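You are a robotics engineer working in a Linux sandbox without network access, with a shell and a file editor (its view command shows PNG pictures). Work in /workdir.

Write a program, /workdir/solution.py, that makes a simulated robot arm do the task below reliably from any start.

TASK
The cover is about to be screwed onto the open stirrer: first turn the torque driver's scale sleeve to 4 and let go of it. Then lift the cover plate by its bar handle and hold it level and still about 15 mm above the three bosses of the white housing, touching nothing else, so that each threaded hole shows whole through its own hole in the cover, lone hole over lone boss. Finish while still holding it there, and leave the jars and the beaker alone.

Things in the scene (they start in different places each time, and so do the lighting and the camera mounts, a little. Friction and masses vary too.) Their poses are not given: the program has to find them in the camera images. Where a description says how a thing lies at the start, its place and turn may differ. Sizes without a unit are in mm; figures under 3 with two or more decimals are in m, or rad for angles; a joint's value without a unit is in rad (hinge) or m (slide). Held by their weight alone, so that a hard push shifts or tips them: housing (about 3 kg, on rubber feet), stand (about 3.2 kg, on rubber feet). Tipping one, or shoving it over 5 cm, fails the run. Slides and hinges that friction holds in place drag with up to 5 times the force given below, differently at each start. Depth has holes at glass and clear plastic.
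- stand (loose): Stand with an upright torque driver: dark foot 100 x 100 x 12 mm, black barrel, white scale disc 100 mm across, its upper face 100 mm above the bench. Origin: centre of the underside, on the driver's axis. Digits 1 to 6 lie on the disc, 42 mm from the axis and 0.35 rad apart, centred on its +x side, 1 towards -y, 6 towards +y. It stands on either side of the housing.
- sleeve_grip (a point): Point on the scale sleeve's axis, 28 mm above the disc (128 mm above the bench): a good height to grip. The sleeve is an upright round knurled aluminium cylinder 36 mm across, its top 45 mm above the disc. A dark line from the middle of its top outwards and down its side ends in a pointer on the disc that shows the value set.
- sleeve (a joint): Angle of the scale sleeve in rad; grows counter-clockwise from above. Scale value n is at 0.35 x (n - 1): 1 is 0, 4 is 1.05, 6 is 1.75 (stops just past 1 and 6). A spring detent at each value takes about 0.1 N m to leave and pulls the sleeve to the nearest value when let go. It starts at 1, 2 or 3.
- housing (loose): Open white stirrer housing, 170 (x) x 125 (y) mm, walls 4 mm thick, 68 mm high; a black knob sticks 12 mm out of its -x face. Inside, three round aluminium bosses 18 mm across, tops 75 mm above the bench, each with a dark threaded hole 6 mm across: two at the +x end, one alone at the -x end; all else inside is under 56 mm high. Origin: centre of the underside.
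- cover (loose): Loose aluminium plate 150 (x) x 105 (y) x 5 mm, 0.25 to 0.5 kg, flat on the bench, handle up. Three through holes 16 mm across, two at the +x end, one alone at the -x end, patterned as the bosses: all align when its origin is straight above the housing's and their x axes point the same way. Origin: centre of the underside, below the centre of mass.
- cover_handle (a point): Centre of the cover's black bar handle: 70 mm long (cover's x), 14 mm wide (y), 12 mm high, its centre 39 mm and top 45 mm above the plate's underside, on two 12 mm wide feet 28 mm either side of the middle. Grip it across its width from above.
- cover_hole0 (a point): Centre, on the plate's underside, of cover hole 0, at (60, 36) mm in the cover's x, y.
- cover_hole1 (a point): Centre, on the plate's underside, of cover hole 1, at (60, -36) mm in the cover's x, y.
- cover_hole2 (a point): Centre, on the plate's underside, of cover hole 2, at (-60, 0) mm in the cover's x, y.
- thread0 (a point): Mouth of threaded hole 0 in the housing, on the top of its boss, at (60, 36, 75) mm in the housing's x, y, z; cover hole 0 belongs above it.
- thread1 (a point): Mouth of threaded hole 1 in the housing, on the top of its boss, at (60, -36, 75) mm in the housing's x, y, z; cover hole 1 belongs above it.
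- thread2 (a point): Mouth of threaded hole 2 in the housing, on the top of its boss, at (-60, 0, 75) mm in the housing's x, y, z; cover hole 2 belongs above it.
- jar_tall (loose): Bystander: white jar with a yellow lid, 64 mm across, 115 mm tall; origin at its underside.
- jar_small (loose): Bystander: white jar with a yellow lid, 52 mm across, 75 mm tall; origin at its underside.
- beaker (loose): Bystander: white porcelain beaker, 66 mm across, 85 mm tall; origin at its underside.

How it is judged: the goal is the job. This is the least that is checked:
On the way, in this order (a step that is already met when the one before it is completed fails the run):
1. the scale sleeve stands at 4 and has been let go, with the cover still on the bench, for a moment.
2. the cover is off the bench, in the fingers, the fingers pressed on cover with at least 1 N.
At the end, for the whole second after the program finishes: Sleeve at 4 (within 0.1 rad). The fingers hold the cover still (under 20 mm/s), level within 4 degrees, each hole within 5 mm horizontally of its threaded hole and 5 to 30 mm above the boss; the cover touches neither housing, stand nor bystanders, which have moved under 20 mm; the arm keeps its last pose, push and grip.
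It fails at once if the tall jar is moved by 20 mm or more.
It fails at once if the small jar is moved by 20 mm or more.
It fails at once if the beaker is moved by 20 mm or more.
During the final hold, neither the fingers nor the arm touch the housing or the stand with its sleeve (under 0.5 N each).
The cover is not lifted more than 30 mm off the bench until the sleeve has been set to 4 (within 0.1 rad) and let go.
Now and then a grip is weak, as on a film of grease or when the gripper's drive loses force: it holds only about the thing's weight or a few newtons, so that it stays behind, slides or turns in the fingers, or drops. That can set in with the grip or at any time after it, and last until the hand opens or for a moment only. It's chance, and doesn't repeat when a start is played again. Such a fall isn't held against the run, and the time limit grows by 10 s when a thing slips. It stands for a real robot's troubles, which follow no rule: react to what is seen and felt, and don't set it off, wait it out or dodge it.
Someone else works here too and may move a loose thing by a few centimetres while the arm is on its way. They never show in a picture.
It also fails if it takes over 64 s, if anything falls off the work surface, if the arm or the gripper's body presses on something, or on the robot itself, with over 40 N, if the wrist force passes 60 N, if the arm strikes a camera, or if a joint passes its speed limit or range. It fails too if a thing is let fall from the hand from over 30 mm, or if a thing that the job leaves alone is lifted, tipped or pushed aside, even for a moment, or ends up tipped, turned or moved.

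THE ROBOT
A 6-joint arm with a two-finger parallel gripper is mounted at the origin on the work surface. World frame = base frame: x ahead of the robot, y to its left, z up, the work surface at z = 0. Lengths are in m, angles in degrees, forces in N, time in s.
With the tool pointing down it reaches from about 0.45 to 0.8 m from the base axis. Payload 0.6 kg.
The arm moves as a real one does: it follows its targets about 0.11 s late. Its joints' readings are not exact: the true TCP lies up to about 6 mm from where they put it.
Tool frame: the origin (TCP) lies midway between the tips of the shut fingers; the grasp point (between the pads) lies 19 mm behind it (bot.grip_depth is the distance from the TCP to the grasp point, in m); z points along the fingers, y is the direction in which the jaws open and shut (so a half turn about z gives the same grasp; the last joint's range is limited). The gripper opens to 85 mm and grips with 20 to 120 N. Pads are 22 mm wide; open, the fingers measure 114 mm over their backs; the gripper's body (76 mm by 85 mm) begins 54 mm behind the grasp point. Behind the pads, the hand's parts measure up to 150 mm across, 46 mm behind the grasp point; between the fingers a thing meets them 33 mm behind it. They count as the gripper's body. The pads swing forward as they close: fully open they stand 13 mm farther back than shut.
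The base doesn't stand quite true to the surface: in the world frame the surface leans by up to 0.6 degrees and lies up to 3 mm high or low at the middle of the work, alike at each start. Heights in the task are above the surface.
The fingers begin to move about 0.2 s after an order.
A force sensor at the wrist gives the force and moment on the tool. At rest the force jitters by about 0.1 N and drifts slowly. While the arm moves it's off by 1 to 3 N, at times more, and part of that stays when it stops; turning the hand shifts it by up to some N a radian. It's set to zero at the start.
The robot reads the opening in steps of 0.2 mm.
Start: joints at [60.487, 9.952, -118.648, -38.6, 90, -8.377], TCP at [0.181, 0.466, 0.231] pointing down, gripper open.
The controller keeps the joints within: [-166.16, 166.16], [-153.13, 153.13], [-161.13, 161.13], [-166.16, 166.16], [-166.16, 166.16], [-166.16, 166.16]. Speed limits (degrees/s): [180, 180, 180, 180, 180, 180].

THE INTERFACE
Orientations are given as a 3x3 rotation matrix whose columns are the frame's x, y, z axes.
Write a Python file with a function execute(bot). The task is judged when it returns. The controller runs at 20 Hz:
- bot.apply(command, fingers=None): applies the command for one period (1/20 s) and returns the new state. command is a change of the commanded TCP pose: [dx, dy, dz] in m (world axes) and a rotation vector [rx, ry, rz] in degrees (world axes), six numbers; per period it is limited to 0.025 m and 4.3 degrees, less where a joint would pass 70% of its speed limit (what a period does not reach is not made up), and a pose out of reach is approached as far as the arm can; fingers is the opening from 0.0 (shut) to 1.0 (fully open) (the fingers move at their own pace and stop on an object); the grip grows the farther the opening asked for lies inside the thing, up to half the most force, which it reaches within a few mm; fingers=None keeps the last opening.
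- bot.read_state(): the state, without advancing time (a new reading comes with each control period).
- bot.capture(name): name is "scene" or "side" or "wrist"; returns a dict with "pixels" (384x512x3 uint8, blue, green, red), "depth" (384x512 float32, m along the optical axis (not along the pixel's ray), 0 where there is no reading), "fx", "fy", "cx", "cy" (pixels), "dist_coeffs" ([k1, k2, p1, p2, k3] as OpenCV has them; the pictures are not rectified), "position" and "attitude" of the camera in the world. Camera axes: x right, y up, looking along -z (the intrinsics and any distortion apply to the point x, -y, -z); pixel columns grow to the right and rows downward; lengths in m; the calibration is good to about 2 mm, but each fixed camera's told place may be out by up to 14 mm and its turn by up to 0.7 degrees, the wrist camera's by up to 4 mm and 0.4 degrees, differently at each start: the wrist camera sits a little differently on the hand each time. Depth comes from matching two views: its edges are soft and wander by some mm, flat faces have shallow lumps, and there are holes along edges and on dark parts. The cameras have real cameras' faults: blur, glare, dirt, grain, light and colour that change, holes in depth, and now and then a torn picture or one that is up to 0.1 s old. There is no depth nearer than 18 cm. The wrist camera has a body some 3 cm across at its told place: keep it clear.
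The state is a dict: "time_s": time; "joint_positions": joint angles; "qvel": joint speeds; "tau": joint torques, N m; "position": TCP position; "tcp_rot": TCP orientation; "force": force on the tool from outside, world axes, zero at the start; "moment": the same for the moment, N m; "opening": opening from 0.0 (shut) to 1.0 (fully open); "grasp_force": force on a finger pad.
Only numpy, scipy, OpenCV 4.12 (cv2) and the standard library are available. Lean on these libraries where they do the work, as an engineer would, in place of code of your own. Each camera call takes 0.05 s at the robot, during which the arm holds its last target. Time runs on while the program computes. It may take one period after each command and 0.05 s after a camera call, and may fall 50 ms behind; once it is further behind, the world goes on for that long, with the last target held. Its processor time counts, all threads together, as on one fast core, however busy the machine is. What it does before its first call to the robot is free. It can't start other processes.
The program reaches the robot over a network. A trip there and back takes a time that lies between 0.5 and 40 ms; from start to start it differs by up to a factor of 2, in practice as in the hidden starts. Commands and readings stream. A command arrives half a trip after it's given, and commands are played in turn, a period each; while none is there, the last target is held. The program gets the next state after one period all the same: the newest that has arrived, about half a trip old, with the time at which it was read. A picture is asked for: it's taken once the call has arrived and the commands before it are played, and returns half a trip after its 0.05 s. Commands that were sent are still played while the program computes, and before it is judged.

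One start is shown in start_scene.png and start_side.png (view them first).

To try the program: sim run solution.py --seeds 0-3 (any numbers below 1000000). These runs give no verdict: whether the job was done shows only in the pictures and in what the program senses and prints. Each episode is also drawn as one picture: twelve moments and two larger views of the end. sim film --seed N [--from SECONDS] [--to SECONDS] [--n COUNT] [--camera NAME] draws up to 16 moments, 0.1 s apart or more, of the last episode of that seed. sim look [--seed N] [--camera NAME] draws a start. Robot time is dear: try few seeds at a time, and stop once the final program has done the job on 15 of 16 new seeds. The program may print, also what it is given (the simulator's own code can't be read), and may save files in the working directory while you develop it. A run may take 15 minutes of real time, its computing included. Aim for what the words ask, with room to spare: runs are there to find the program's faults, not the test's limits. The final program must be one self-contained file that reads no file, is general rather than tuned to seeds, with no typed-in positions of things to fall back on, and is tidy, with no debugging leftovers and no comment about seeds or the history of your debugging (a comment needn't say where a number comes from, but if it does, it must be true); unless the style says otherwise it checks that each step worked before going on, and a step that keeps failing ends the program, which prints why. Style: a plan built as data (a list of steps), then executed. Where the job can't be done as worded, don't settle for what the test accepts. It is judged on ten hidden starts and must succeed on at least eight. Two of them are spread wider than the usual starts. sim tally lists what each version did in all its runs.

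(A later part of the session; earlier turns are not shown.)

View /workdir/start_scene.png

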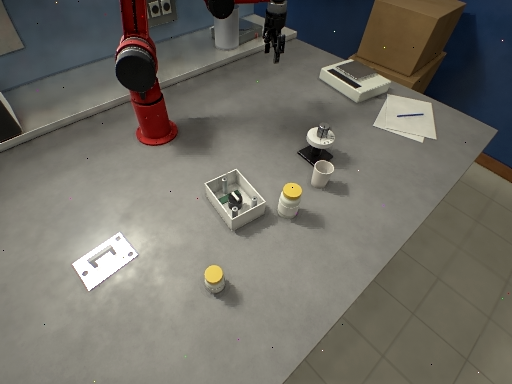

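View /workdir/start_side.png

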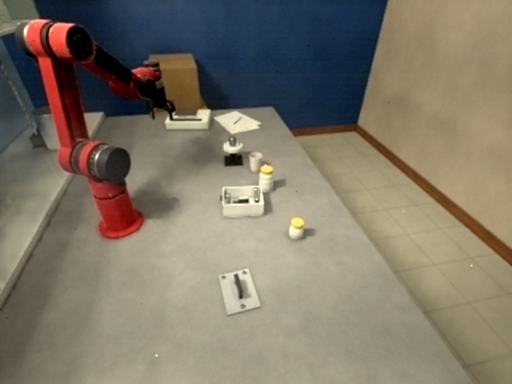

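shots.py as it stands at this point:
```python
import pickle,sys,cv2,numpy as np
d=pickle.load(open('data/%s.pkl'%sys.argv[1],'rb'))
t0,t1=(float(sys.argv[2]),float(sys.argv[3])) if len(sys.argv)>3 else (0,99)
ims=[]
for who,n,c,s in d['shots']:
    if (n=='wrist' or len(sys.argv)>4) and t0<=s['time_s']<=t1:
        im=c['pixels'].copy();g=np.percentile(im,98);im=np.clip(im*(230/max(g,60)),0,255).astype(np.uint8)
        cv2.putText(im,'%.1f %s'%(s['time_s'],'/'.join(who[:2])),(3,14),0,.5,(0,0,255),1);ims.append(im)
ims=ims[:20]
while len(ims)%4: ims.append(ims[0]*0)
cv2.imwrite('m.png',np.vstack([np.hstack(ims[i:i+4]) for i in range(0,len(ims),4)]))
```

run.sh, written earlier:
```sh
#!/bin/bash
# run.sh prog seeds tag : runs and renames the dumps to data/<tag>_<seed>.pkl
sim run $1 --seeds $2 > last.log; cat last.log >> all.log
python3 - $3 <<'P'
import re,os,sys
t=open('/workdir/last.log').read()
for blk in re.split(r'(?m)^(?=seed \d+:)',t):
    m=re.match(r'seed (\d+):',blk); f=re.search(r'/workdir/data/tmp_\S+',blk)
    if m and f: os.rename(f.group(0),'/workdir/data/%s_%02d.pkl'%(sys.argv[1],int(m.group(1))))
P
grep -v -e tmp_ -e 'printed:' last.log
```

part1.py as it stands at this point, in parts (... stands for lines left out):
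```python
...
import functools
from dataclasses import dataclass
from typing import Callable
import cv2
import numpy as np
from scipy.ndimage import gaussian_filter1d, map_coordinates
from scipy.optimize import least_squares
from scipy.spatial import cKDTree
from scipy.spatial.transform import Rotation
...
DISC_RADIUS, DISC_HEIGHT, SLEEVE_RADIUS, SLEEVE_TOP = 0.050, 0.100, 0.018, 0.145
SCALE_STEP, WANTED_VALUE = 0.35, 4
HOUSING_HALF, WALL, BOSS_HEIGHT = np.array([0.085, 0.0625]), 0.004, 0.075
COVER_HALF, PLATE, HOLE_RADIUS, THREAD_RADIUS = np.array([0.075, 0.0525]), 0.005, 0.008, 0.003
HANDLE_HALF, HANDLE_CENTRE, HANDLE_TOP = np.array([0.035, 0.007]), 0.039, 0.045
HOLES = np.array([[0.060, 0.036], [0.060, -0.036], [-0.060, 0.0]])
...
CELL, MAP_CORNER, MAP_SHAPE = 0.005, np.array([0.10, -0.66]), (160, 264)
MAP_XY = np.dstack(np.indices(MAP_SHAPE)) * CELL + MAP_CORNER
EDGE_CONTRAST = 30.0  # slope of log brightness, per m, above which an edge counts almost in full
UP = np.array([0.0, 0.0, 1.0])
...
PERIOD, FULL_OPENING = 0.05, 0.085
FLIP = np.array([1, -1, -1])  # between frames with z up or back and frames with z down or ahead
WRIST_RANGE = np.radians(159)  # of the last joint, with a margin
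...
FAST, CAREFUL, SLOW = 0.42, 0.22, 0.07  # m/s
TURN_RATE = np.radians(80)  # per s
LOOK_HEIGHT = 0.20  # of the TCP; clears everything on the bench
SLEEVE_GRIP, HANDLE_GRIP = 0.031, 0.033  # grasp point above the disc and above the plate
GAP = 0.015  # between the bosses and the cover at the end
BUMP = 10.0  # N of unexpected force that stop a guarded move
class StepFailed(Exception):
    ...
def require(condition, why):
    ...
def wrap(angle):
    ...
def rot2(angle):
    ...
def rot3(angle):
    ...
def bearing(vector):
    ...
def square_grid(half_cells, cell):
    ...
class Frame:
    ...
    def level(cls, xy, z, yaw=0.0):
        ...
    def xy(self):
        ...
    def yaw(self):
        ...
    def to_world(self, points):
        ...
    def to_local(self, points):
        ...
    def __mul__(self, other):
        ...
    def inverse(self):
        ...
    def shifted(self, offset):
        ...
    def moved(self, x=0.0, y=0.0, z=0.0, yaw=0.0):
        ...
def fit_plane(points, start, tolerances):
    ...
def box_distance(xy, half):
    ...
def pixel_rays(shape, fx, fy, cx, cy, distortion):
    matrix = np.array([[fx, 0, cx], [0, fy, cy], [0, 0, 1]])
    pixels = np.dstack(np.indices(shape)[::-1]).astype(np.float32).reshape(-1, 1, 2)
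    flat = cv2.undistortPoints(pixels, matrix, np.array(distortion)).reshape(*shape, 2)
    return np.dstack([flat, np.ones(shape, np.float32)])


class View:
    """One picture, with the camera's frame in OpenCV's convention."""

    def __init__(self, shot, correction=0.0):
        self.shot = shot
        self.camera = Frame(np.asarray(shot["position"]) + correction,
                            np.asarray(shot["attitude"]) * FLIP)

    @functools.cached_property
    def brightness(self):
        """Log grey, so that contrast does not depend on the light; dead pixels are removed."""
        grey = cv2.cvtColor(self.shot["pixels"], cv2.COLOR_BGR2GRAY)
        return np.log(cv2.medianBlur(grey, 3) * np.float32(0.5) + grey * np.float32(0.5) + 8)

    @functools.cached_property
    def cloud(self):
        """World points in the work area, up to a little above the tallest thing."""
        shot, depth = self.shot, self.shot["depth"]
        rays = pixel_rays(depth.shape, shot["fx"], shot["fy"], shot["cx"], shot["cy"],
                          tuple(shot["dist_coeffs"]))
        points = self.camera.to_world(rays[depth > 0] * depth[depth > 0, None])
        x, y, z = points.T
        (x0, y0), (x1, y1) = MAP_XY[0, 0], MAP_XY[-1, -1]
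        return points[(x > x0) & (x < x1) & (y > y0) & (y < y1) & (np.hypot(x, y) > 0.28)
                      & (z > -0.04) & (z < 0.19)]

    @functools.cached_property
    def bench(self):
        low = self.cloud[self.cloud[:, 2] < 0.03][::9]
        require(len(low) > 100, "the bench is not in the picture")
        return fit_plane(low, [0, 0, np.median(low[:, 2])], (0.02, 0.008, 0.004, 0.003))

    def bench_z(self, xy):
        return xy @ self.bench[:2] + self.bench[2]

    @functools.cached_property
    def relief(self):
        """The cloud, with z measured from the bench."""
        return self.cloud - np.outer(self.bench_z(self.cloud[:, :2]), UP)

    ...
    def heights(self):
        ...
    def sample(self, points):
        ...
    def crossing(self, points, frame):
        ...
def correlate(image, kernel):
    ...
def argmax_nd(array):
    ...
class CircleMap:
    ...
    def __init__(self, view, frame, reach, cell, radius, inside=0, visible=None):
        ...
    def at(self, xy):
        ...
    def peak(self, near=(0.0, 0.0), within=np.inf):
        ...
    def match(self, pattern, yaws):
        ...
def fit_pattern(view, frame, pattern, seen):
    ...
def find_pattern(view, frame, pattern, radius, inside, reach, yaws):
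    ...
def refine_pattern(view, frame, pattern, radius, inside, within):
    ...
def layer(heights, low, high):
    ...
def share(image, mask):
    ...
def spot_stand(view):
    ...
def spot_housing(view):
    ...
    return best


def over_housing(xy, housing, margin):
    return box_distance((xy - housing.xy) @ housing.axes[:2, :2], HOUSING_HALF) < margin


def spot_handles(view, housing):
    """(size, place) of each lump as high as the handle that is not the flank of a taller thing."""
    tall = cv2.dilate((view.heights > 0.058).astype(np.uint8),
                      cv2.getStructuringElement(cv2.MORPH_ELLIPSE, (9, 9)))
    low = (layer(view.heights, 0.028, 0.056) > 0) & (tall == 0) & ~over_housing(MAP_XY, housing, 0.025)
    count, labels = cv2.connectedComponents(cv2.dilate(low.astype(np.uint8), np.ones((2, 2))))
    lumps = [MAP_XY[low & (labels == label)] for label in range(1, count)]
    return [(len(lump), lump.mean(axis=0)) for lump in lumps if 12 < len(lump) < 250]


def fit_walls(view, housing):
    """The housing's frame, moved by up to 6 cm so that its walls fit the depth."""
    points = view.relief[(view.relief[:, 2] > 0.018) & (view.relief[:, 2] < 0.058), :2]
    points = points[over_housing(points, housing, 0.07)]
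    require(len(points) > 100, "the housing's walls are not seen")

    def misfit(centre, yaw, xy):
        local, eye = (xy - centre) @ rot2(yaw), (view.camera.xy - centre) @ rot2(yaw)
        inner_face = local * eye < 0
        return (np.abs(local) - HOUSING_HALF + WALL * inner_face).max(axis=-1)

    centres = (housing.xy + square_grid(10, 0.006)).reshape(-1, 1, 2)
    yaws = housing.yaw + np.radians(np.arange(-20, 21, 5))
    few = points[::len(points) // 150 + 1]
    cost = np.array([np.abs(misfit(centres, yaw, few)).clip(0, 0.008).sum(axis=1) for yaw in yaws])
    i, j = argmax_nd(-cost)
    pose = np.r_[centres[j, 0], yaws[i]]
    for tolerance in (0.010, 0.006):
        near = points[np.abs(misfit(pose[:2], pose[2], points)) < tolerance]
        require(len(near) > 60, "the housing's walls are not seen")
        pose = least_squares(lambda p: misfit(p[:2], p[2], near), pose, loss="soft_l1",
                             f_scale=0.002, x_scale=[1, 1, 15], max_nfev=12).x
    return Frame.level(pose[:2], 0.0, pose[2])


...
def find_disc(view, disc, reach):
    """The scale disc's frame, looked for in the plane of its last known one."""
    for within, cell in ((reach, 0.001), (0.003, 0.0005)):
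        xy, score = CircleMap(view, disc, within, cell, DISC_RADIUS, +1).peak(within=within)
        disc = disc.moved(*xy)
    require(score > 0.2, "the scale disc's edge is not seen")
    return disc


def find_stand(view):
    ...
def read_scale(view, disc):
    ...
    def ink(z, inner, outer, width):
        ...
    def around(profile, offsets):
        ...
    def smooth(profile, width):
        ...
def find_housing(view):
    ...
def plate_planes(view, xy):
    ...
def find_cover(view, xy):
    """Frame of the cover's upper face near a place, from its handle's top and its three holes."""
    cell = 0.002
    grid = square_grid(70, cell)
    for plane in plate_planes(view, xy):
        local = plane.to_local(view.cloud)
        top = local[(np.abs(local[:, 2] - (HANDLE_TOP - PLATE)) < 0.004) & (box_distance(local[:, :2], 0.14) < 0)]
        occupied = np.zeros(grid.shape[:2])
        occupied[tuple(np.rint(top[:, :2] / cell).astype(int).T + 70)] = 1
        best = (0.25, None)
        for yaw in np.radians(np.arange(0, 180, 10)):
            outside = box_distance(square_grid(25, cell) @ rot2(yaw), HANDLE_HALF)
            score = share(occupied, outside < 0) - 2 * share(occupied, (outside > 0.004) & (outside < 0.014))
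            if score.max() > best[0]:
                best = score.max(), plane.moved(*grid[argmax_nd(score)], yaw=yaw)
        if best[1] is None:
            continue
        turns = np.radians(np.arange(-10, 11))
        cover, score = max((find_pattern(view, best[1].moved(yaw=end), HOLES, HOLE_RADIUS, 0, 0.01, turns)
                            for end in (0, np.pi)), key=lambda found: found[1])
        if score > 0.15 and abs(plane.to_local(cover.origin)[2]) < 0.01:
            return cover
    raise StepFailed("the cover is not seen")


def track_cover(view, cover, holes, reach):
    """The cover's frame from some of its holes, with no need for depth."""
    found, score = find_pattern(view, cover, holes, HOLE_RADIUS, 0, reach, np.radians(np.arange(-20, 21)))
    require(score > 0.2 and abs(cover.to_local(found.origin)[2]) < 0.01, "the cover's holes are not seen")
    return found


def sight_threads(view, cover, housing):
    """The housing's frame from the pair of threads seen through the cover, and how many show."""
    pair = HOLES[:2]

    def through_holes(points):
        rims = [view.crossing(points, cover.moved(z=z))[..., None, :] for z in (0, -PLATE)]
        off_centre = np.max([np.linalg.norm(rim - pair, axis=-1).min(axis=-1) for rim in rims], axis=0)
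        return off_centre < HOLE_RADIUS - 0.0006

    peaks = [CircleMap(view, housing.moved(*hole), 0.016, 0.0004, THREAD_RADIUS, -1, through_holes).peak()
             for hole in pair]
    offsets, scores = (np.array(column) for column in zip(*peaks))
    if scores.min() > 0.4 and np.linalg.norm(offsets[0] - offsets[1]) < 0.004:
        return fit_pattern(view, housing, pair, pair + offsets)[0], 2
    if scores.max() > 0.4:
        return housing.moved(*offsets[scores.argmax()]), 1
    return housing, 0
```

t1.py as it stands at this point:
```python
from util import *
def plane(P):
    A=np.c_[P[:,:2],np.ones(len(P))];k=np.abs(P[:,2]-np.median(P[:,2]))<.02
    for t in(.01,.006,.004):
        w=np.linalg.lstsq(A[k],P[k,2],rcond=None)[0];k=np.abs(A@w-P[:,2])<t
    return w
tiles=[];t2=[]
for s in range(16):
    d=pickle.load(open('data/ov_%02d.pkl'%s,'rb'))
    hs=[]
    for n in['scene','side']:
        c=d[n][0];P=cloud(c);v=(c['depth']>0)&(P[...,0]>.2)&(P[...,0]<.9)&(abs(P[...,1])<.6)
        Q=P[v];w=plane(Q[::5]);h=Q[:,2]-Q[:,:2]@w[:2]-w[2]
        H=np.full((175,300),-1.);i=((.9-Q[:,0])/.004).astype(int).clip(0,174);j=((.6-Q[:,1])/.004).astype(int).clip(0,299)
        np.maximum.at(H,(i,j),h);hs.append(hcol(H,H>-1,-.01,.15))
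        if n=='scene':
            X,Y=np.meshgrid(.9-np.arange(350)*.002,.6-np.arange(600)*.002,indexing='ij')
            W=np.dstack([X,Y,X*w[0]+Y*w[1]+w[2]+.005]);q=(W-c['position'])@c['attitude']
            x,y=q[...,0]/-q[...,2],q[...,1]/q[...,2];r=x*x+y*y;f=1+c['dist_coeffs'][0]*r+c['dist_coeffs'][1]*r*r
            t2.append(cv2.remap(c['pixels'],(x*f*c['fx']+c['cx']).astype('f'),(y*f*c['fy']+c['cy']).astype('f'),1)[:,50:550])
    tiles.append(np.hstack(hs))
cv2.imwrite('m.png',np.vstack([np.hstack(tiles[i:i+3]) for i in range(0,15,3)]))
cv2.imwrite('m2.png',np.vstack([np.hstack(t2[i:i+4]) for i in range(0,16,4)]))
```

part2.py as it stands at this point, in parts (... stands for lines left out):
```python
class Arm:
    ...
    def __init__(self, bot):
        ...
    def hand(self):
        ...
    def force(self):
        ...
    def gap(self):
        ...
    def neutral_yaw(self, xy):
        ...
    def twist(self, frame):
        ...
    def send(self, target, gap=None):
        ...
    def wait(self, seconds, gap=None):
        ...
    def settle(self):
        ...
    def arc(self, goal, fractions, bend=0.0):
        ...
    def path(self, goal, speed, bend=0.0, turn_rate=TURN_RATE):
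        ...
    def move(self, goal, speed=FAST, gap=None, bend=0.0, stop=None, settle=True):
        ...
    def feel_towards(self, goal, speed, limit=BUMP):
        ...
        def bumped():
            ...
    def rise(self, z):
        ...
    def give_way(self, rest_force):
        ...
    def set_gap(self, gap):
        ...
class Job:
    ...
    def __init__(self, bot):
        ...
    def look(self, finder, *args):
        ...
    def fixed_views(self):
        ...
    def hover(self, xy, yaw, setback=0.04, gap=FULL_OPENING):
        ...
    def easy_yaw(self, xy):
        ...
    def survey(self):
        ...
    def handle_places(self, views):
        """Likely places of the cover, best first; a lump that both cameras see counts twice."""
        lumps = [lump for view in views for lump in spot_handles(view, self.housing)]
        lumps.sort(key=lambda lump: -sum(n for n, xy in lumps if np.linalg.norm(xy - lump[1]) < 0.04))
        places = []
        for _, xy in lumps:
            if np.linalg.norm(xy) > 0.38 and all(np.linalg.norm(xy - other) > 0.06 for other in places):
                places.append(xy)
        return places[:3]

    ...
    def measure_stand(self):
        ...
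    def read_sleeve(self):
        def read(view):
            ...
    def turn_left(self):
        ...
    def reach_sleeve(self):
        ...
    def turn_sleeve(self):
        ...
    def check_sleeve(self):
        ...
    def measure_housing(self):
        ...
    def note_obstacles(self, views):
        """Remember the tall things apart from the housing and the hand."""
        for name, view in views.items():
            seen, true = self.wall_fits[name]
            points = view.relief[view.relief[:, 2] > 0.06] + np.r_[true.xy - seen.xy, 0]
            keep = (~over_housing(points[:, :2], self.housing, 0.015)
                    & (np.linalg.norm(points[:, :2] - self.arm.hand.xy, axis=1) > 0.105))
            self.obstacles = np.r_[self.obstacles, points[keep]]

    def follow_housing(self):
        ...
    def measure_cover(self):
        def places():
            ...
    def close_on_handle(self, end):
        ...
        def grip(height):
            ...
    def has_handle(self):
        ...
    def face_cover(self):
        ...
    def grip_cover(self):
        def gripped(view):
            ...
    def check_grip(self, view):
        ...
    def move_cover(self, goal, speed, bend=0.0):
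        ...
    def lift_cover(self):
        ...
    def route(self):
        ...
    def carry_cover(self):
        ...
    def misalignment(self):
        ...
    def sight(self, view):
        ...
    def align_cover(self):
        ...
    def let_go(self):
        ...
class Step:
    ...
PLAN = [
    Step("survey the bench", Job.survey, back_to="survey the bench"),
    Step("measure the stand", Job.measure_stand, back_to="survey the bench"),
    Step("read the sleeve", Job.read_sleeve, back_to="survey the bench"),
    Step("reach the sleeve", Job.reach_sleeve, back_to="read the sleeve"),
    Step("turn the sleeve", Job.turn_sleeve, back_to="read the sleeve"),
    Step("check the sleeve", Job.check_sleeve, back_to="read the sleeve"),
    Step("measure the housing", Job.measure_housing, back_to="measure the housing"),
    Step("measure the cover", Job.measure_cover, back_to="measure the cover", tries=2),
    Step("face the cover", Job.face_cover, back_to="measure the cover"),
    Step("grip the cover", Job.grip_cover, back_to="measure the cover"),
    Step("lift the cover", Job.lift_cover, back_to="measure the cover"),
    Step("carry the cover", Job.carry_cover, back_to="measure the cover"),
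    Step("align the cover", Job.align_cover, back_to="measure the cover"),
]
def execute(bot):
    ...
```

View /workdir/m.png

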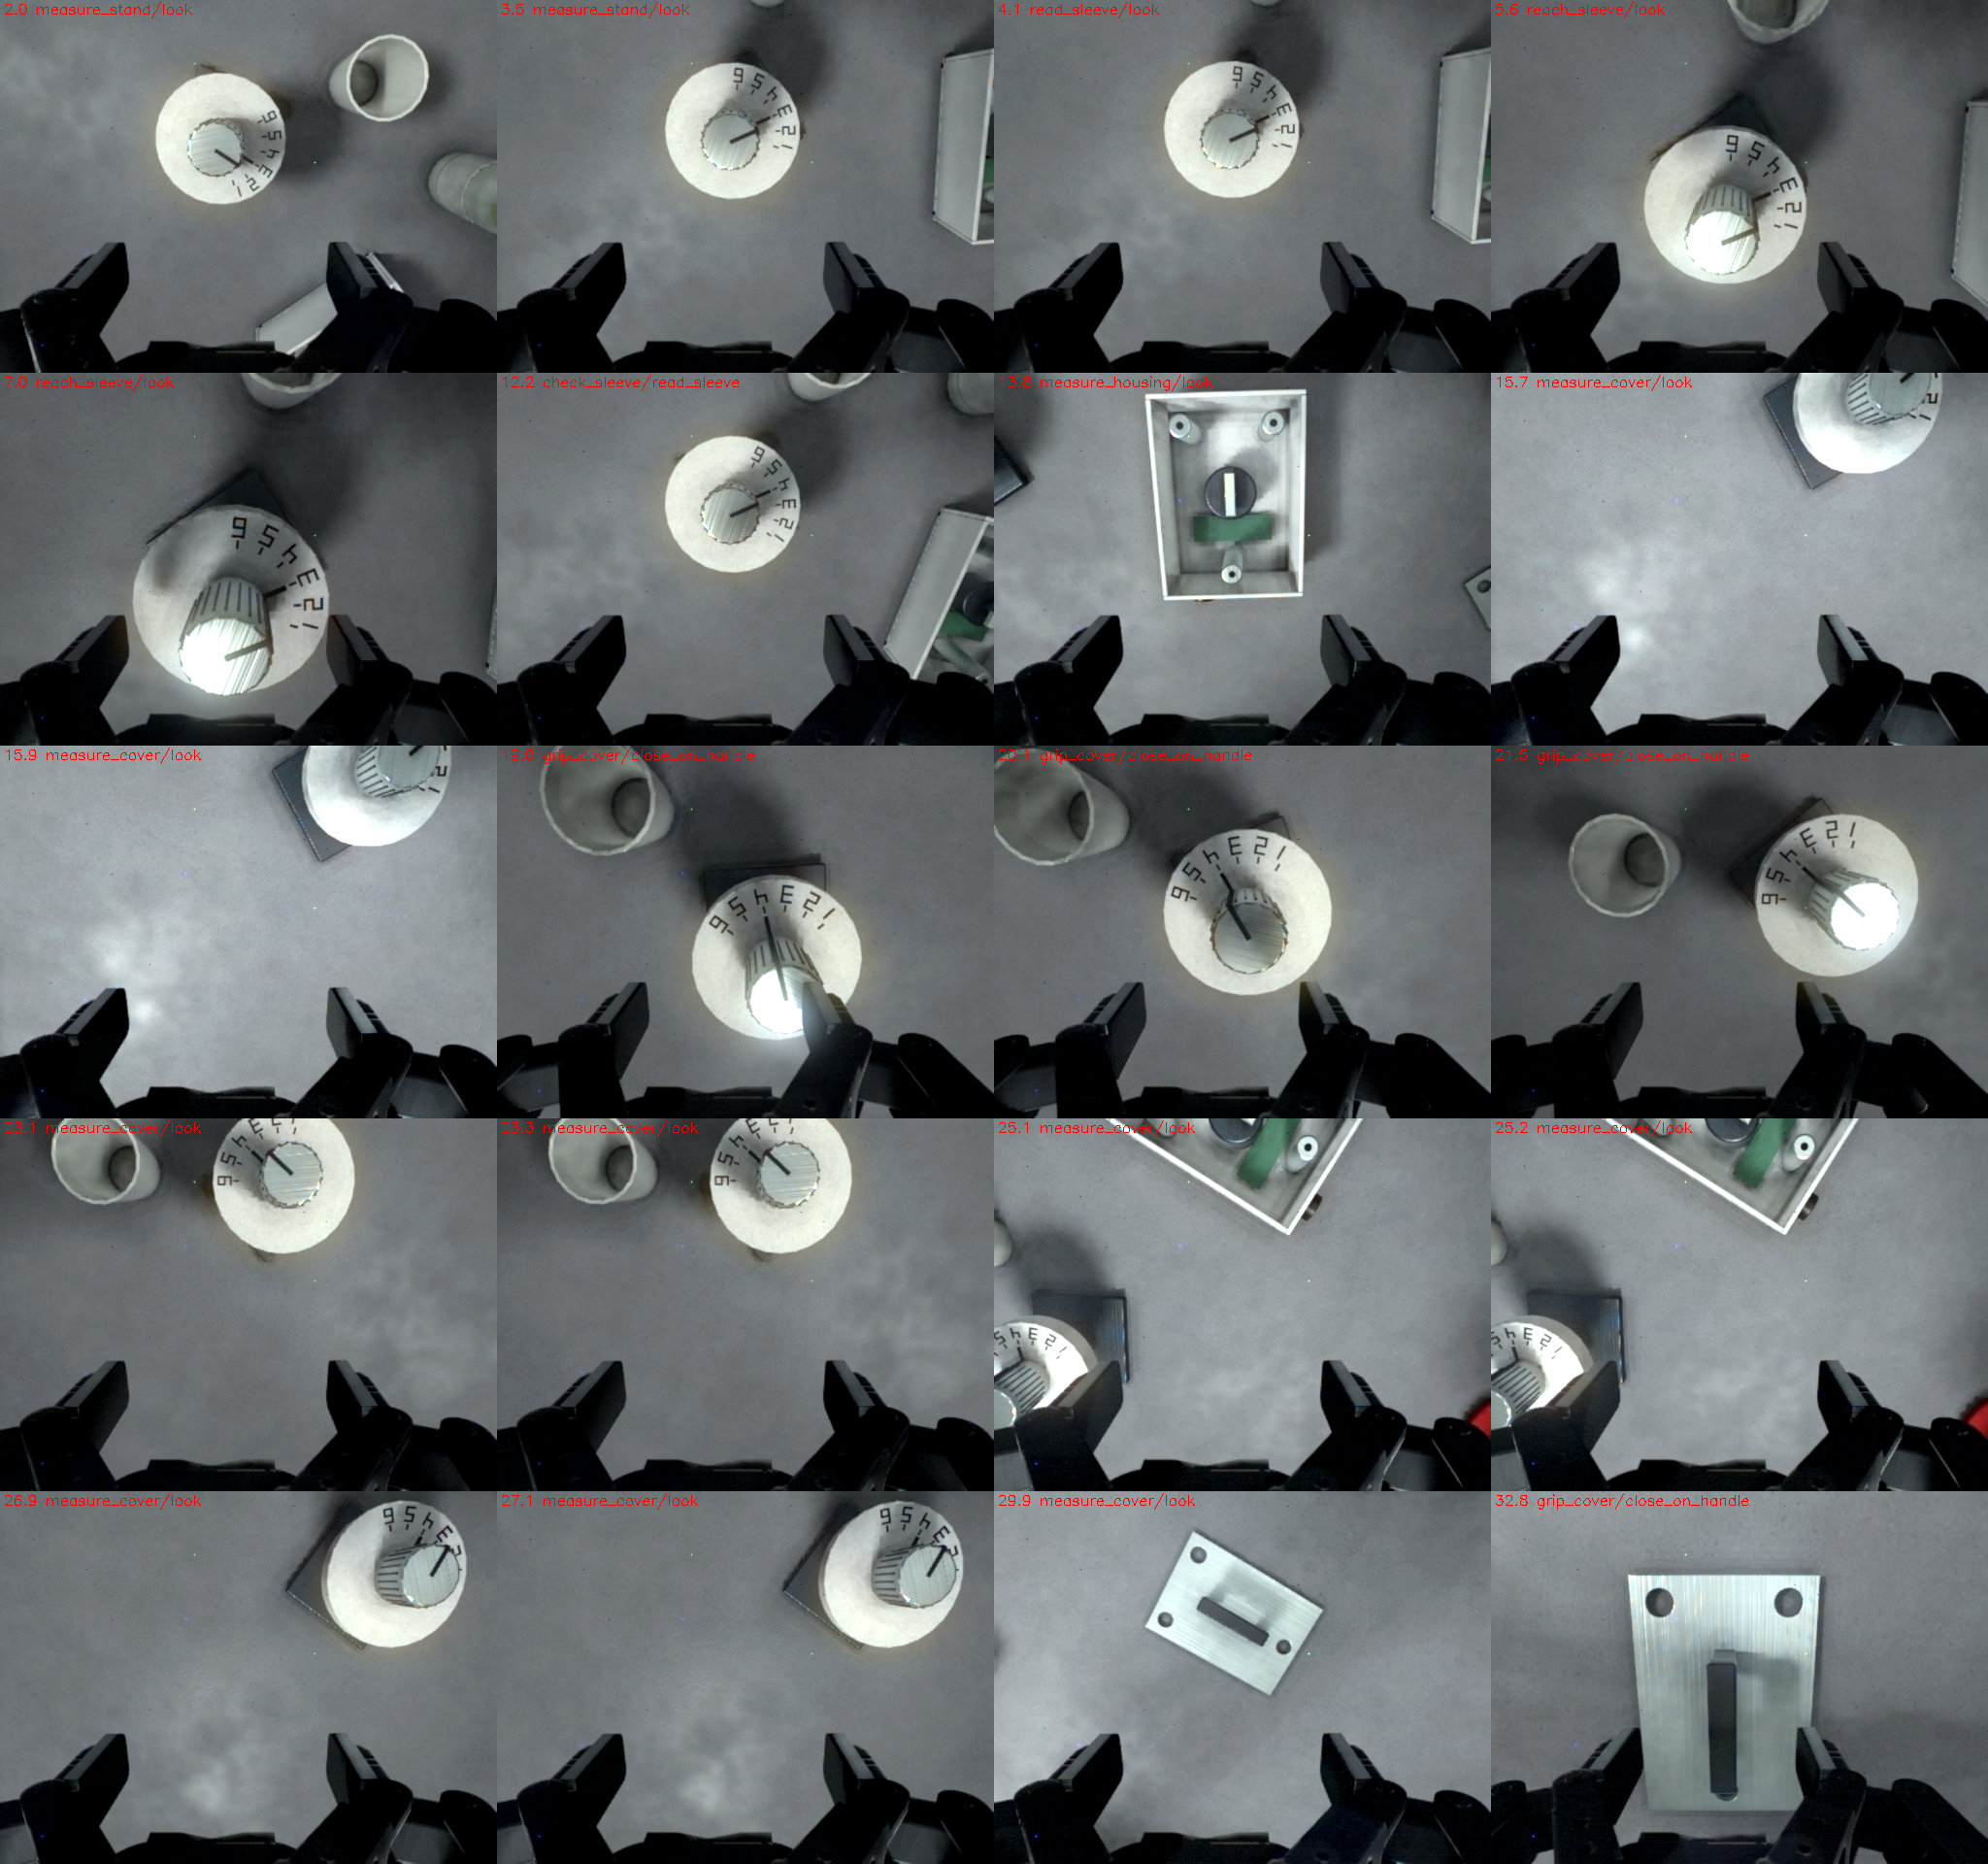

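```bash
cd /workdir; python3 - <<'E'
t=open('part1.py').read()
a=t.index('    @functools.cached_property\n    def cloud');b=t.index('    @functools.cached_property\n    def bench(')
t=t[:a]+'''    @functools.cached_property
    def points(self):
        """The world point at each pixel; one without depth is at the camera."""
        shot = self.shot
        rays = pixel_rays(shot["depth"].shape, shot["fx"], shot["fy"], shot["cx"], shot["cy"],
                          tuple(shot["dist_coeffs"]))
        return self.camera.to_world(rays * shot["depth"][..., None])

    @functools.cached_property
    def in_area(self):
        """The pixels that show the work area, up to a little above the tallest thing."""
        x, y, z = self.points.transpose(2, 0, 1)
        (x0, y0), (x1, y1) = MAP_XY[0, 0], MAP_XY[-1, -1]
        return ((self.shot["depth"] > 0) & (x > x0) & (x < x1) & (y > y0) & (y < y1)
                & (np.hypot(x, y) > 0.28) & (z > -0.04) & (z < 0.19))

    @functools.cached_property
    def cloud(self):
        return self.points[self.in_area]

'''+t[b:]
a=t.index('def spot_handles');b=t.index('def fit_walls')
t=t[:a]+'''def spot_handles(view):
    """(size, place) of each lump as high as the handle that is not the blurred edge of a taller thing."""
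    xy = view.points[..., :2]
    height = np.where(view.shot["depth"] > 0, view.points[..., 2] - view.bench_z(xy), 0)
    tall = cv2.dilate((height > 0.056).astype(np.uint8), np.ones((7, 7))) > 0
    near_tall = cv2.dilate((view.heights > 0.056).astype(np.uint8),
                           cv2.getStructuringElement(cv2.MORPH_ELLIPSE, (9, 9))) > 0
    low = xy[view.in_area & ~tall & (height > 0.02)]
    cells = tuple(np.rint((low - MAP_CORNER) / CELL).astype(int).T)
    occupied = np.zeros(MAP_SHAPE, np.uint8)
    occupied[cells] = ~near_tall[cells]
    count, labels = cv2.connectedComponents(cv2.dilate(occupied, np.ones((4, 4))))
    lumps = [low[labels[cells] == label] for label in range(1, count)]
    return [(len(lump), lump.mean(axis=0)) for lump in lumps if len(lump) > 8 and lump.std(axis=0).max() < 0.035]


'''+t[b:]
open('part1.py','w').write(t)
E
cat > t4.py <<'E'
from part1 import *
import pickle,time
np.set_printoptions(precision=3,suppress=True,linewidth=200)
def show(v):
    t=time.process_time();h=spot_housing(v)[1];L=sorted(spot_handles(v),key=lambda l:-l[0])
    print('   ',[(n,xy,'H' if over_housing(xy,h,.02) else '') for n,xy in L[:4]],round(time.process_time()-t,2))
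for s in range(16):
    d=pickle.load(open('data/ov_%02d.pkl'%s,'rb'));print(s)
    for n in['scene','side']:show(View(d[n][0]))
d=pickle.load(open('data/a_01.pkl','rb'))
for who,n,c,s in d['shots']:
    if n!='wrist':print(who,n);show(View(c))
E
python3 t4.py | sed 's/array//g'; python3 shots.py a_01 33 50
```

View /workdir/m.png

```text
0
    [(164, ([0.504, 0.04 ]), 'H'), (103, ([0.559, 0.216]), ''), (23, ([ 0.45 , -0.006]), 'H')] 0.09
    [(33, ([0.559, 0.222]), ''), (31, ([0.506, 0.057]), 'H'), (27, ([0.486, 0.109]), 'H')] 0.08
1
    [(199, ([ 0.465, -0.345]), ''), (171, ([0.502, 0.021]), 'H')] 0.07
    [(138, ([ 0.465, -0.343]), ''), (49, ([0.504, 0.036]), 'H')] 0.07
2
    [(216, ([ 0.638, -0.054]), 'H'), (164, ([ 0.473, -0.35 ]), '')] 0.07
    [(133, ([ 0.493, -0.348]), ''), (65, ([ 0.654, -0.041]), 'H')] 0.07
3
    [(179, ([ 0.428, -0.334]), ''), (127, ([0.518, 0.03 ]), 'H')] 0.07
    [(123, ([ 0.438, -0.336]), ''), (38, ([0.531, 0.039]), 'H'), (22, ([0.443, 0.066]), 'H'), (9, ([0.606, 0.035]), 'H')] 0.07
4
    [(188, ([ 0.479, -0.319]), ''), (144, ([0.484, 0.019]), 'H')] 0.07
    [(125, ([ 0.481, -0.322]), ''), (30, ([0.492, 0.02 ]), 'H')] 0.07
5
    [(200, ([ 0.497, -0.404]), ''), (124, ([0.525, 0.081]), 'H')] 0.07
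    [(151, ([ 0.49 , -0.399]), ''), (27, ([0.528, 0.101]), 'H')] 0.07
6
    [(153, ([ 0.496, -0.009]), 'H'), (117, ([0.576, 0.256]), ''), (15, ([ 0.454, -0.063]), 'H')] 0.07
    [(31, ([0.505, 0.011]), 'H'), (28, ([0.585, 0.257]), ''), (16, ([ 0.572, -0.013]), 'H')] 0.07
7
    [(232, ([ 0.53 , -0.391]), ''), (167, ([0.535, 0.027]), 'H')] 0.07
    [(93, ([ 0.531, -0.394]), ''), (35, ([0.532, 0.045]), 'H'), (11, ([0.433, 0.049]), 'H')] 0.07
8
    [(119, ([ 0.545, -0.06 ]), 'H'), (100, ([0.491, 0.19 ]), '')] 0.07
    [(46, ([ 0.526, -0.064]), 'H'), (37, ([0.479, 0.179]), ''), (23, ([ 0.436, -0.035]), 'H')] 0.07
9
    [(191, ([0.515, 0.004]), 'H'), (178, ([ 0.43 , -0.244]), '')] 0.07
    [(101, ([ 0.43 , -0.243]), ''), (53, ([0.513, 0.019]), 'H')] 0.07
10
    [(209, ([0.582, 0.004]), 'H'), (97, ([0.517, 0.236]), '')] 0.07
    [(42, ([0.505, 0.241]), ''), (34, ([0.572, 0.016]), 'H')] 0.07
11
    [(217, ([ 0.516, -0.084]), 'H'), (120, ([ 0.494, -0.139]), 'H'), (87, ([0.368, 0.318]), '')] 0.07
    [(58, ([ 0.527, -0.072]), 'H'), (39, ([0.382, 0.323]), ''), (22, ([ 0.436, -0.04 ]), 'H')] 0.07
12
    [(187, ([ 0.513, -0.049]), 'H'), (107, ([0.57 , 0.271]), ''), (80, ([ 0.49 , -0.105]), 'H')] 0.07
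    [(47, ([ 0.502, -0.028]), 'H'), (33, ([0.549, 0.276]), '')] 0.07
13
    [(186, ([ 0.588, -0.342]), ''), (156, ([0.49 , 0.006]), 'H')] 0.07
    [(84, ([ 0.59 , -0.341]), ''), (40, ([0.488, 0.011]), 'H'), (36, ([ 0.392, -0.009]), 'H')] 0.07
14
    [(158, ([ 0.578, -0.242]), ''), (121, ([0.518, 0.066]), 'H')] 0.07
    [(114, ([ 0.58 , -0.245]), ''), (36, ([0.518, 0.066]), 'H')] 0.07
15
    [(111, ([ 0.486, -0.011]), 'H'), (95, ([0.545, 0.306]), '')] 0.07
    [(47, ([0.491, 0.006]), 'H'), (39, ([0.56 , 0.326]), '')] 0.07
['survey', 'fixed_views'] scene
    [(199, ([ 0.465, -0.345]), ''), (171, ([0.502, 0.021]), 'H')] 0.07
['survey', 'fixed_views'] side
    [(138, ([ 0.465, -0.343]), ''), (49, ([0.504, 0.036]), 'H')] 0.07
['measure_housing', 'fixed_views'] scene
    [(198, ([ 0.465, -0.344]), ''), (150, ([0.501, 0.021]), 'H')] 0.07
['measure_housing', 'fixed_views'] side
    [(102, ([ 0.462, -0.346]), ''), (45, ([0.501, 0.035]), 'H')] 0.07
['measure_cover', 'places', 'fixed_views'] scene
    [(210, ([ 0.465, -0.343]), ''), (163, ([0.502, 0.021]), 'H')] 0.07
['measure_cover', 'places', 'fixed_views'] side
    [(128, ([ 0.462, -0.344]), ''), (62, ([0.501, 0.033]), 'H')] 0.07
['carry_cover', 'follow_housing', 'fixed_views'] scene
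    [(294, ([ 0.503, -0.301]), ''), (168, ([0.502, 0.021]), 'H'), (101, ([ 0.455, -0.415]), '')] 0.07
['carry_cover', 'follow_housing', 'fixed_views'] side
    [(276, ([ 0.429, -0.385]), ''), (16, ([ 0.529, -0.331]), '')] 0.07
```

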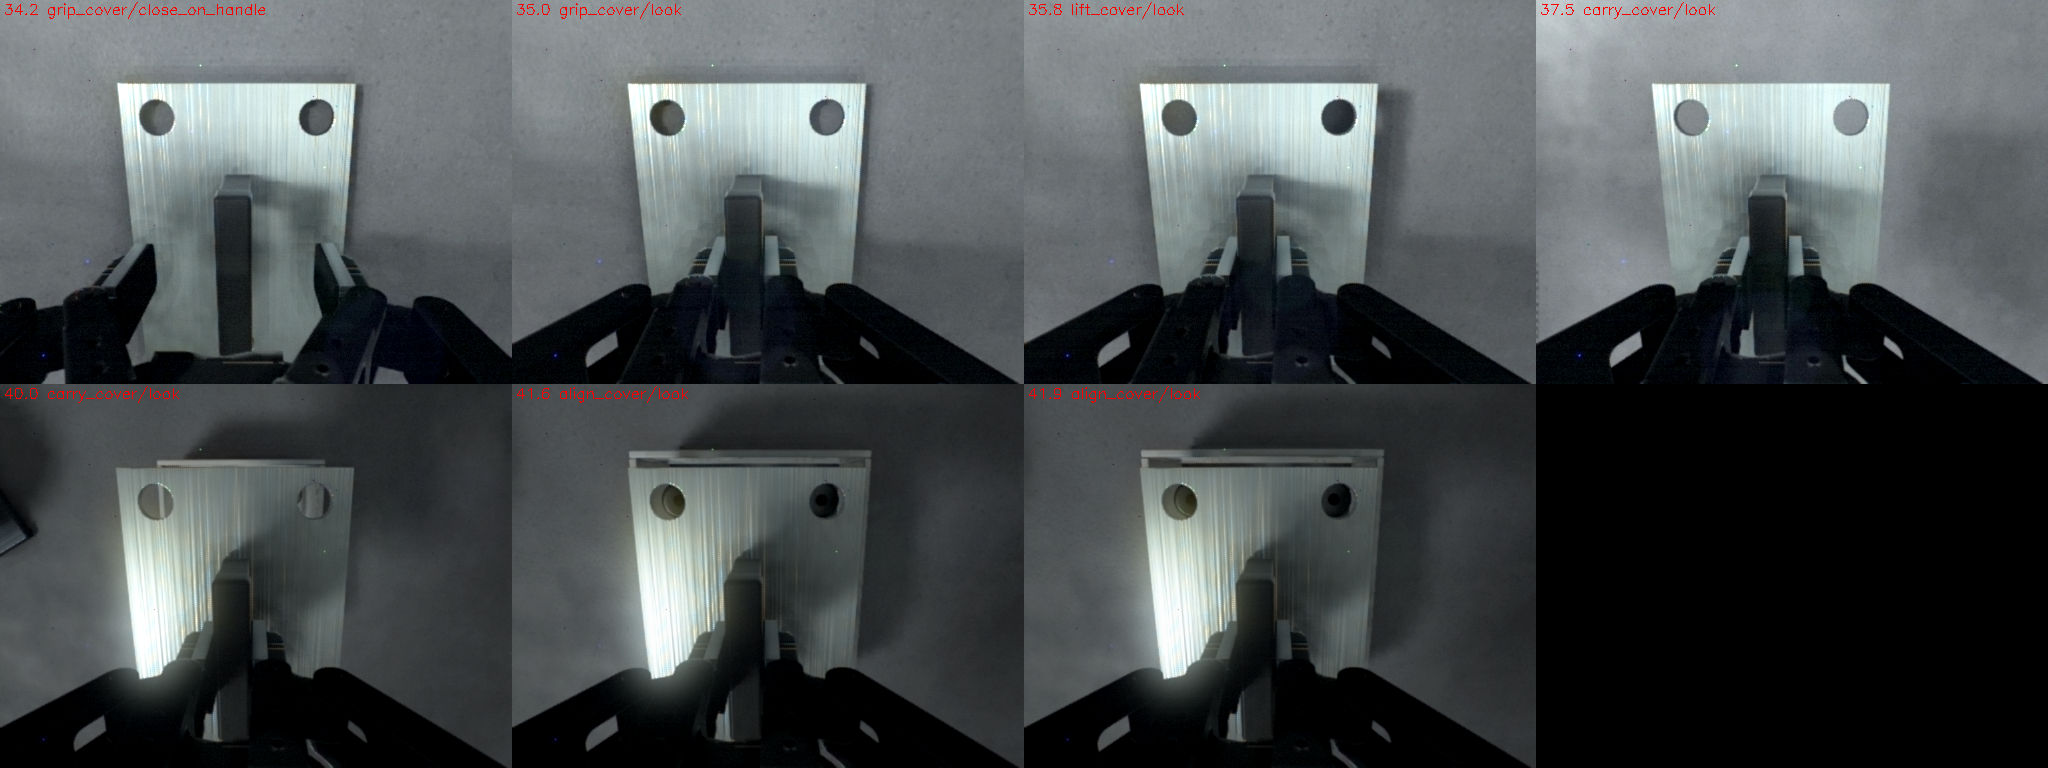

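```bash
cd /workdir; python3 - <<'E'
t=open('part1.py').read()
t=t.replace("best = (0.25, None)","best = (0.35, None)").replace("if score > 0.15 and abs(plane","if score > 0.5 and abs(plane")
t=t.replace('''    require(score > 0.2 and abs(cover.to_local''','''    print("    track score", round(score, 2))
    require(score > 0.5 and abs(cover.to_local''')
t=t.replace('''    require(score > 0.2, "the scale disc''','''    print("    disc score", round(score, 2))
    require(score > 0.4, "the scale disc''')
t=t.replace('''    if scores.min() > 0.4 and np''','''    print("    thread scores", scores, offsets.ravel() * 1e3)
    if scores.min() > 0.4 and np''')
t=t.replace('''def fit_walls''','''def spot_tall_things(view):
    """Points higher than the cover's handle, without the false ones along depth edges."""
    spread = cv2.morphologyEx(view.shot["depth"], cv2.MORPH_GRADIENT, np.ones((3, 3)))
    height = view.relief[:, 2]
    return view.relief[(spread[view.in_area] < 0.02) & (height > 0.06) & (height < SLEEVE_TOP + 0.01)]


def fit_walls''')
open('part1.py','w').write(t)
t=open('part2.py').read()
t=t.replace("view.relief[view.relief[:, 2] > 0.06] + np.r_","spot_tall_things(view) + np.r_")
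t=t.replace("for lump in spot_handles(view, self.housing)]","for lump in spot_handles(view)\n                 if not over_housing(lump[1], self.housing, 0.03)]")
open('part2.py','w').write(t)
E
cat > mk.sh <<'E'
cat part1.py part2.py > sol.py; cat sol.py tail.py > dev.py
E
sh mk.sh; ./run.sh dev.py 2-5 a
```

```text
seed 2: ran (29.47 s, 0.82 s of it while the program computed)
  peaks (forces smoothed over 0.04 s; joint_speed as a share of its limit): {'wrist_N': 5.98, 'joint_speed': 0.44}; upsets: ['stand was moved 19 mm at 4.5 s']
      0.0 s: survey the bench
      0.0 s: measure the stand
        disc score 0.99
        disc score 0.99
    mount [-2.09 -2.55  0.  ]
      3.3 s: read the sleeve
        disc score 0.99
    the sleeve stands at 1.97
      4.0 s: reach the sleeve
        disc score 0.88
      sleeve off [16.99 -8.78]
        disc score 0.77
      sleeve off [0.55 0.47]
        disc score 0.69
      sleeve off [-0.05  0.31]
      8.0 s: turn the sleeve
     11.8 s: check the sleeve
        disc score 0.99
    the sleeve stands at 3.99
     13.6 s: measure the housing
     15.5 s: measure the cover
     17.5 s: face the cover
     17.5 s: grip the cover
        track score 0.97
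      cover off [-0.32  0.88 -0.14] 1.015272202545129
        track score 0.96
      cover off [-0.06 -0.07  0.25] 0.27757618326880507
        track score 0.96
     22.2 s: lift the cover
      grip 0.97 [ 0.02 -0.05 -0.33] [0.05 0.05 0.33] 59.137312173843384 0.012818676814988291 [-0.28 -0.51 -3.47]
     23.1 s: carry the cover
      housing shift [0.36 0.07] -0.5262746332065732
      route -0.06 0.1
      grip 0.89 [ 0.04 -0.1   0.15] [0.04 0.1  0.15] 59.14735972881317 0.012818676814988291 [-0.07 -0.47 -3.58]
      grip 0.89 [-0.03 -0.05 -0.79] [0.07 0.05 0.79] 59.15849268436432 0.012818676814988291 [-0.59 -0.5  -3.39]
     27.0 s: align the cover
      grip 0.92 [-0.01 -0.04 -0.59] [0.08 0.04 0.59] 59.15892541408539 0.012818676814988291 [-0.36 -0.2  -3.67]
        thread scores [0.74 0.98] [-0.12  0.48 -0.11  0.14]
      sight 2 [-0.08  0.28  0.83] 0.005710099957691895
      align 0.48587945434860913 -0.2108321694041307
      grip 0.92 [-0.02 -0.05 -0.59] [0.09 0.05 0.59] 59.15940284729004 0.012818676814988291 [-0.23 -0.02 -3.86]
        thread scores [0.75 0.98] [ 0.04  0.22 -0.08 -0.17]
      sight 2 [0.04 0.1  0.96] -0.09790044327401844
      align 0.5205218200027267 -0.20987802003267705
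    holes within 0.5 mm, 14.8 mm above the bosses
     28.1 s: done, holding the cover
seed 3: ran (39.84 s, 0.95 s of it while the program computed)
  peaks (forces smoothed over 0.04 s; joint_speed as a share of its limit): {'wrist_N': 4.07, 'joint_speed': 0.46}; upsets: ['stand was moved 25 mm at 1.1 s']
      0.0 s: survey the bench
      0.0 s: measure the stand
        disc score 0.95
        disc score 0.96
    mount [ 0.84 -1.31  0.  ]
      3.5 s: read the sleeve
        disc score 0.96
    the sleeve stands at 2.97
      4.2 s: reach the sleeve
        disc score 0.96
      sleeve off [ 0.42 -0.04]
        disc score 0.64
      sleeve off [ 0.29 -0.07]
      7.1 s: turn the sleeve
     10.4 s: check the sleeve
        disc score 0.95
    the sleeve stands at 3.99
     12.2 s: measure the housing
     13.9 s: measure the cover
     15.9 s: face the cover
        track score 0.96
      cover off [ 0.2  -0.15 -0.56] 0.6382139047283778
     26.0 s: grip the cover
        track score 0.97
      cover off [-0.62  0.95 -0.33] 1.1899120618213574
        track score 0.96
      cover off [-0.17 -0.07  0.07] 0.20793337593290384
        track score 0.96
     32.5 s: lift the cover
      grip 0.96 [ 0.08  0.06 -0.26] [0.19 0.06 0.26] 59.97354805469513 0.012818676814988291 [-0.19  0.01 -3.7 ]
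     33.4 s: carry the cover
      housing shift [ 0.27 -0.58] -0.06756593773310016
      route 0.0 0.1
      grip 0.88 [ 0.06 -0.06  0.01] [0.1  0.06 0.01] 59.97385025024414 0.012818676814988291 [-0.16 -0.01 -3.78]
      grip 0.9 [ 0.14  0.19 -0.56] [0.23 0.19 0.56] 59.969691038131714 0.012818676814988291 [ 0.27 -0.31 -3.14]
     37.4 s: align the cover
      grip 0.93 [0.07 0.3  0.02] [0.09 0.3  0.02] 59.97084617614746 0.012818676814988291 [-0.33 -0.18 -3.35]
        thread scores [0.9  0.99] [ 0.12  0.81  0.23 -0.52]
      sight 2 [ 0.29 -0.09  3.22] 0.08669607330301589
      align 0.722377659441306 -0.008156620374212553
      grip 0.93 [0.07 0.3  0.02] [0.09 0.3  0.02] 59.97062265872955 0.012818676814988291 [-0.13 -0.56 -3.38]
        thread scores [0.9  0.99] [-0.16  0.86 -0.1  -0.54]
      sight 2 [-0.   -0.    3.39] 0.04813736302656159
      align 0.7943120147415326 -0.04299464947604692
    holes within 0.8 mm, 15.0 mm above the bosses
     38.4 s: done, holding the cover
seed 4: ran (40.76 s, 0.9 s of it while the program computed)
  peaks (forces smoothed over 0.04 s; joint_speed as a share of its limit): {'wrist_N': 4.57, 'joint_speed': 0.53}
      0.0 s: survey the bench
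      0.0 s: measure the stand
        disc score 0.97
        disc score 0.97
    mount [ 1.48 -1.34  0.  ]
      3.8 s: read the sleeve
        disc score 0.97
    the sleeve stands at 2.00
      4.3 s: reach the sleeve
        disc score 0.96
      sleeve off [ 0.27 -0.18]
        disc score 0.6
      sleeve off [0.16 0.03]
      7.3 s: turn the sleeve
     11.2 s: check the sleeve
        disc score 0.97
    the sleeve stands at 3.99
     12.9 s: measure the housing
     14.4 s: measure the cover
     16.4 s: face the cover
        track score 0.97
      cover off [ 0.02 -0.09 -0.8 ] 0.873120467843914
     26.4 s: grip the cover
        track score 0.98
      cover off [-0.77  0.79 -0.73] 1.3554299304977773
        track score 0.98
      cover off [-0.14 -0.07  0.49] 0.5332557307180633
        track score 0.98
     33.0 s: lift the cover
      grip 0.97 [ 0.01  0.11 -0.38] [0.03 0.11 0.38] 59.34812128543854 0.012818676814988291 [ 0.51 -0.29 -3.06]
     33.9 s: carry the cover
      housing shift [-0.23 -0.52] -0.8609122245057528
      route 0.0 0.1
      grip 0.93 [ 0.1   0.16 -0.03] [0.12 0.16 0.03] 59.347456097602844 0.012818676814988291 [ 0.17 -0.38 -3.27]
      grip 0.79 [-0.21 -0.42 -2.06] [0.34 0.42 2.06] 59.34121012687683 0.012818676814988291 [ 0.41  0.29 -3.16]
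     37.7 s: align the cover
      grip 0.81 [-0.14 -0.43 -1.68] [0.33 0.43 1.68] 59.34545159339905 0.012818676814988291 [ 0.37  0.04 -2.64]
        thread scores [0.86 0.99] [-0.19  0.57  0.32 -0.58]
      sight 2 [ 0.06 -0.53  2.79] 0.39555318292507263
      align 1.5444392936287346 -0.8094396949905984
      grip 0.82 [-0.17 -0.41 -1.8 ] [0.36 0.41 1.8 ] 59.346113204956055 0.012818676814988291 [ 0.06  0.19 -3.47]
        thread scores [0.89 0.99] [-0.12  0.59 -0.15 -0.41]
      sight 2 [-0.05  0.03  2.42] -0.01649677822204905
      align 0.7148989349464046 -0.6693457289275451
      grip 0.81 [-0.16 -0.42 -1.74] [0.34 0.42 1.74] 59.34491515159607 0.012818676814988291 [ 0.33  0.61 -3.22]
        thread scores [0.94 0.99] [ 0.1   0.44 -0.08 -0.45]
      sight 2 [0.1  0.06 2.15] -0.14827352077453942
      align 0.40606497725008506 -0.19308509890047718
    holes within 0.4 mm, 14.8 mm above the bosses
     39.3 s: done, holding the cover
seed 5: ran (28.62 s, 0.85 s of it while the program computed)
  peaks (forces smoothed over 0.04 s; joint_speed as a share of its limit): {'wrist_N': 6.12, 'joint_speed': 0.46}
      0.0 s: survey the bench
      0.0 s: measure the stand
        disc score 0.99
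        disc score 0.98
    mount [ 3.71 -2.71  0.  ]
      3.4 s: read the sleeve
        disc score 0.98
    the sleeve stands at 2.97
      4.0 s: reach the sleeve
        disc score 0.98
      sleeve off [-0.07  0.14]
        disc score 0.85
      sleeve off [0.41 0.05]
      6.9 s: turn the sleeve
     10.3 s: check the sleeve
        disc score 0.98
    the sleeve stands at 3.99
     12.1 s: measure the housing
     13.4 s: measure the cover
     15.8 s: face the cover
     15.8 s: grip the cover
        track score 0.97
      cover off [-0.29  0.11  0.01] 0.3687886343786981
        track score 0.97
      cover off [-0.18 -0.18 -0.  ] 0.26578728430139065
        track score 0.98
     20.6 s: lift the cover
      grip 0.98 [ 0.03 -0.05 -0.44] [0.08 0.05 0.44] 59.2780065536499 0.012818676814988291 [ 0.68 -0.07 -3.14]
     21.5 s: carry the cover
      housing shift [-0.18 -0.15] 0.698488173596006
      route -0.09 0.1
      grip 0.97 [ 0.04 -0.02  0.16] [0.06 0.02 0.16] 59.28041160106659 0.012818676814988291 [ 0.39 -0.53 -3.41]
      grip 0.85 [-0.13 -0.12 -0.96] [0.25 0.12 0.96] 59.27025854587555 0.012818676814988291 [ 0.57 -0.46 -3.24]
     26.1 s: align the cover
      grip 0.88 [-0.01 -0.05 -0.5 ] [0.18 0.05 0.5 ] 59.25899147987366 0.012818676814988291 [ 0.26 -0.14 -2.94]
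        thread scores [0.95 0.97] [-0.05  0.86  0.1  -0.14]
      sight 2 [0.12 0.14 2.43] 0.11802803109389803
      align 0.40554421987776795 -0.09027965359269252
      grip 0.88 [-0.04 -0.06 -0.46] [0.24 0.06 0.46] 59.258233308792114 0.012818676814988291 [ 0.38 -0.33 -3.07]
        thread scores [0.94 0.99] [-0.14  0.55 -0.18 -0.42]
      sight 2 [-0.09  0.04  2.36] -0.03419575380038591
      align 0.3502116501981677 -0.24205272102474293
    holes within 0.4 mm, 14.8 mm above the bosses
     27.2 s: done, holding the cover
seed 2 drawn, picture: /workdir/pics/film_28_2.png
seed 3 drawn, picture: /workdir/pics/film_28_3.png
seed 4 drawn, picture: /workdir/pics/film_28_4.png
seed 5 drawn, picture: /workdir/pics/film_28_5.png
4 run
```

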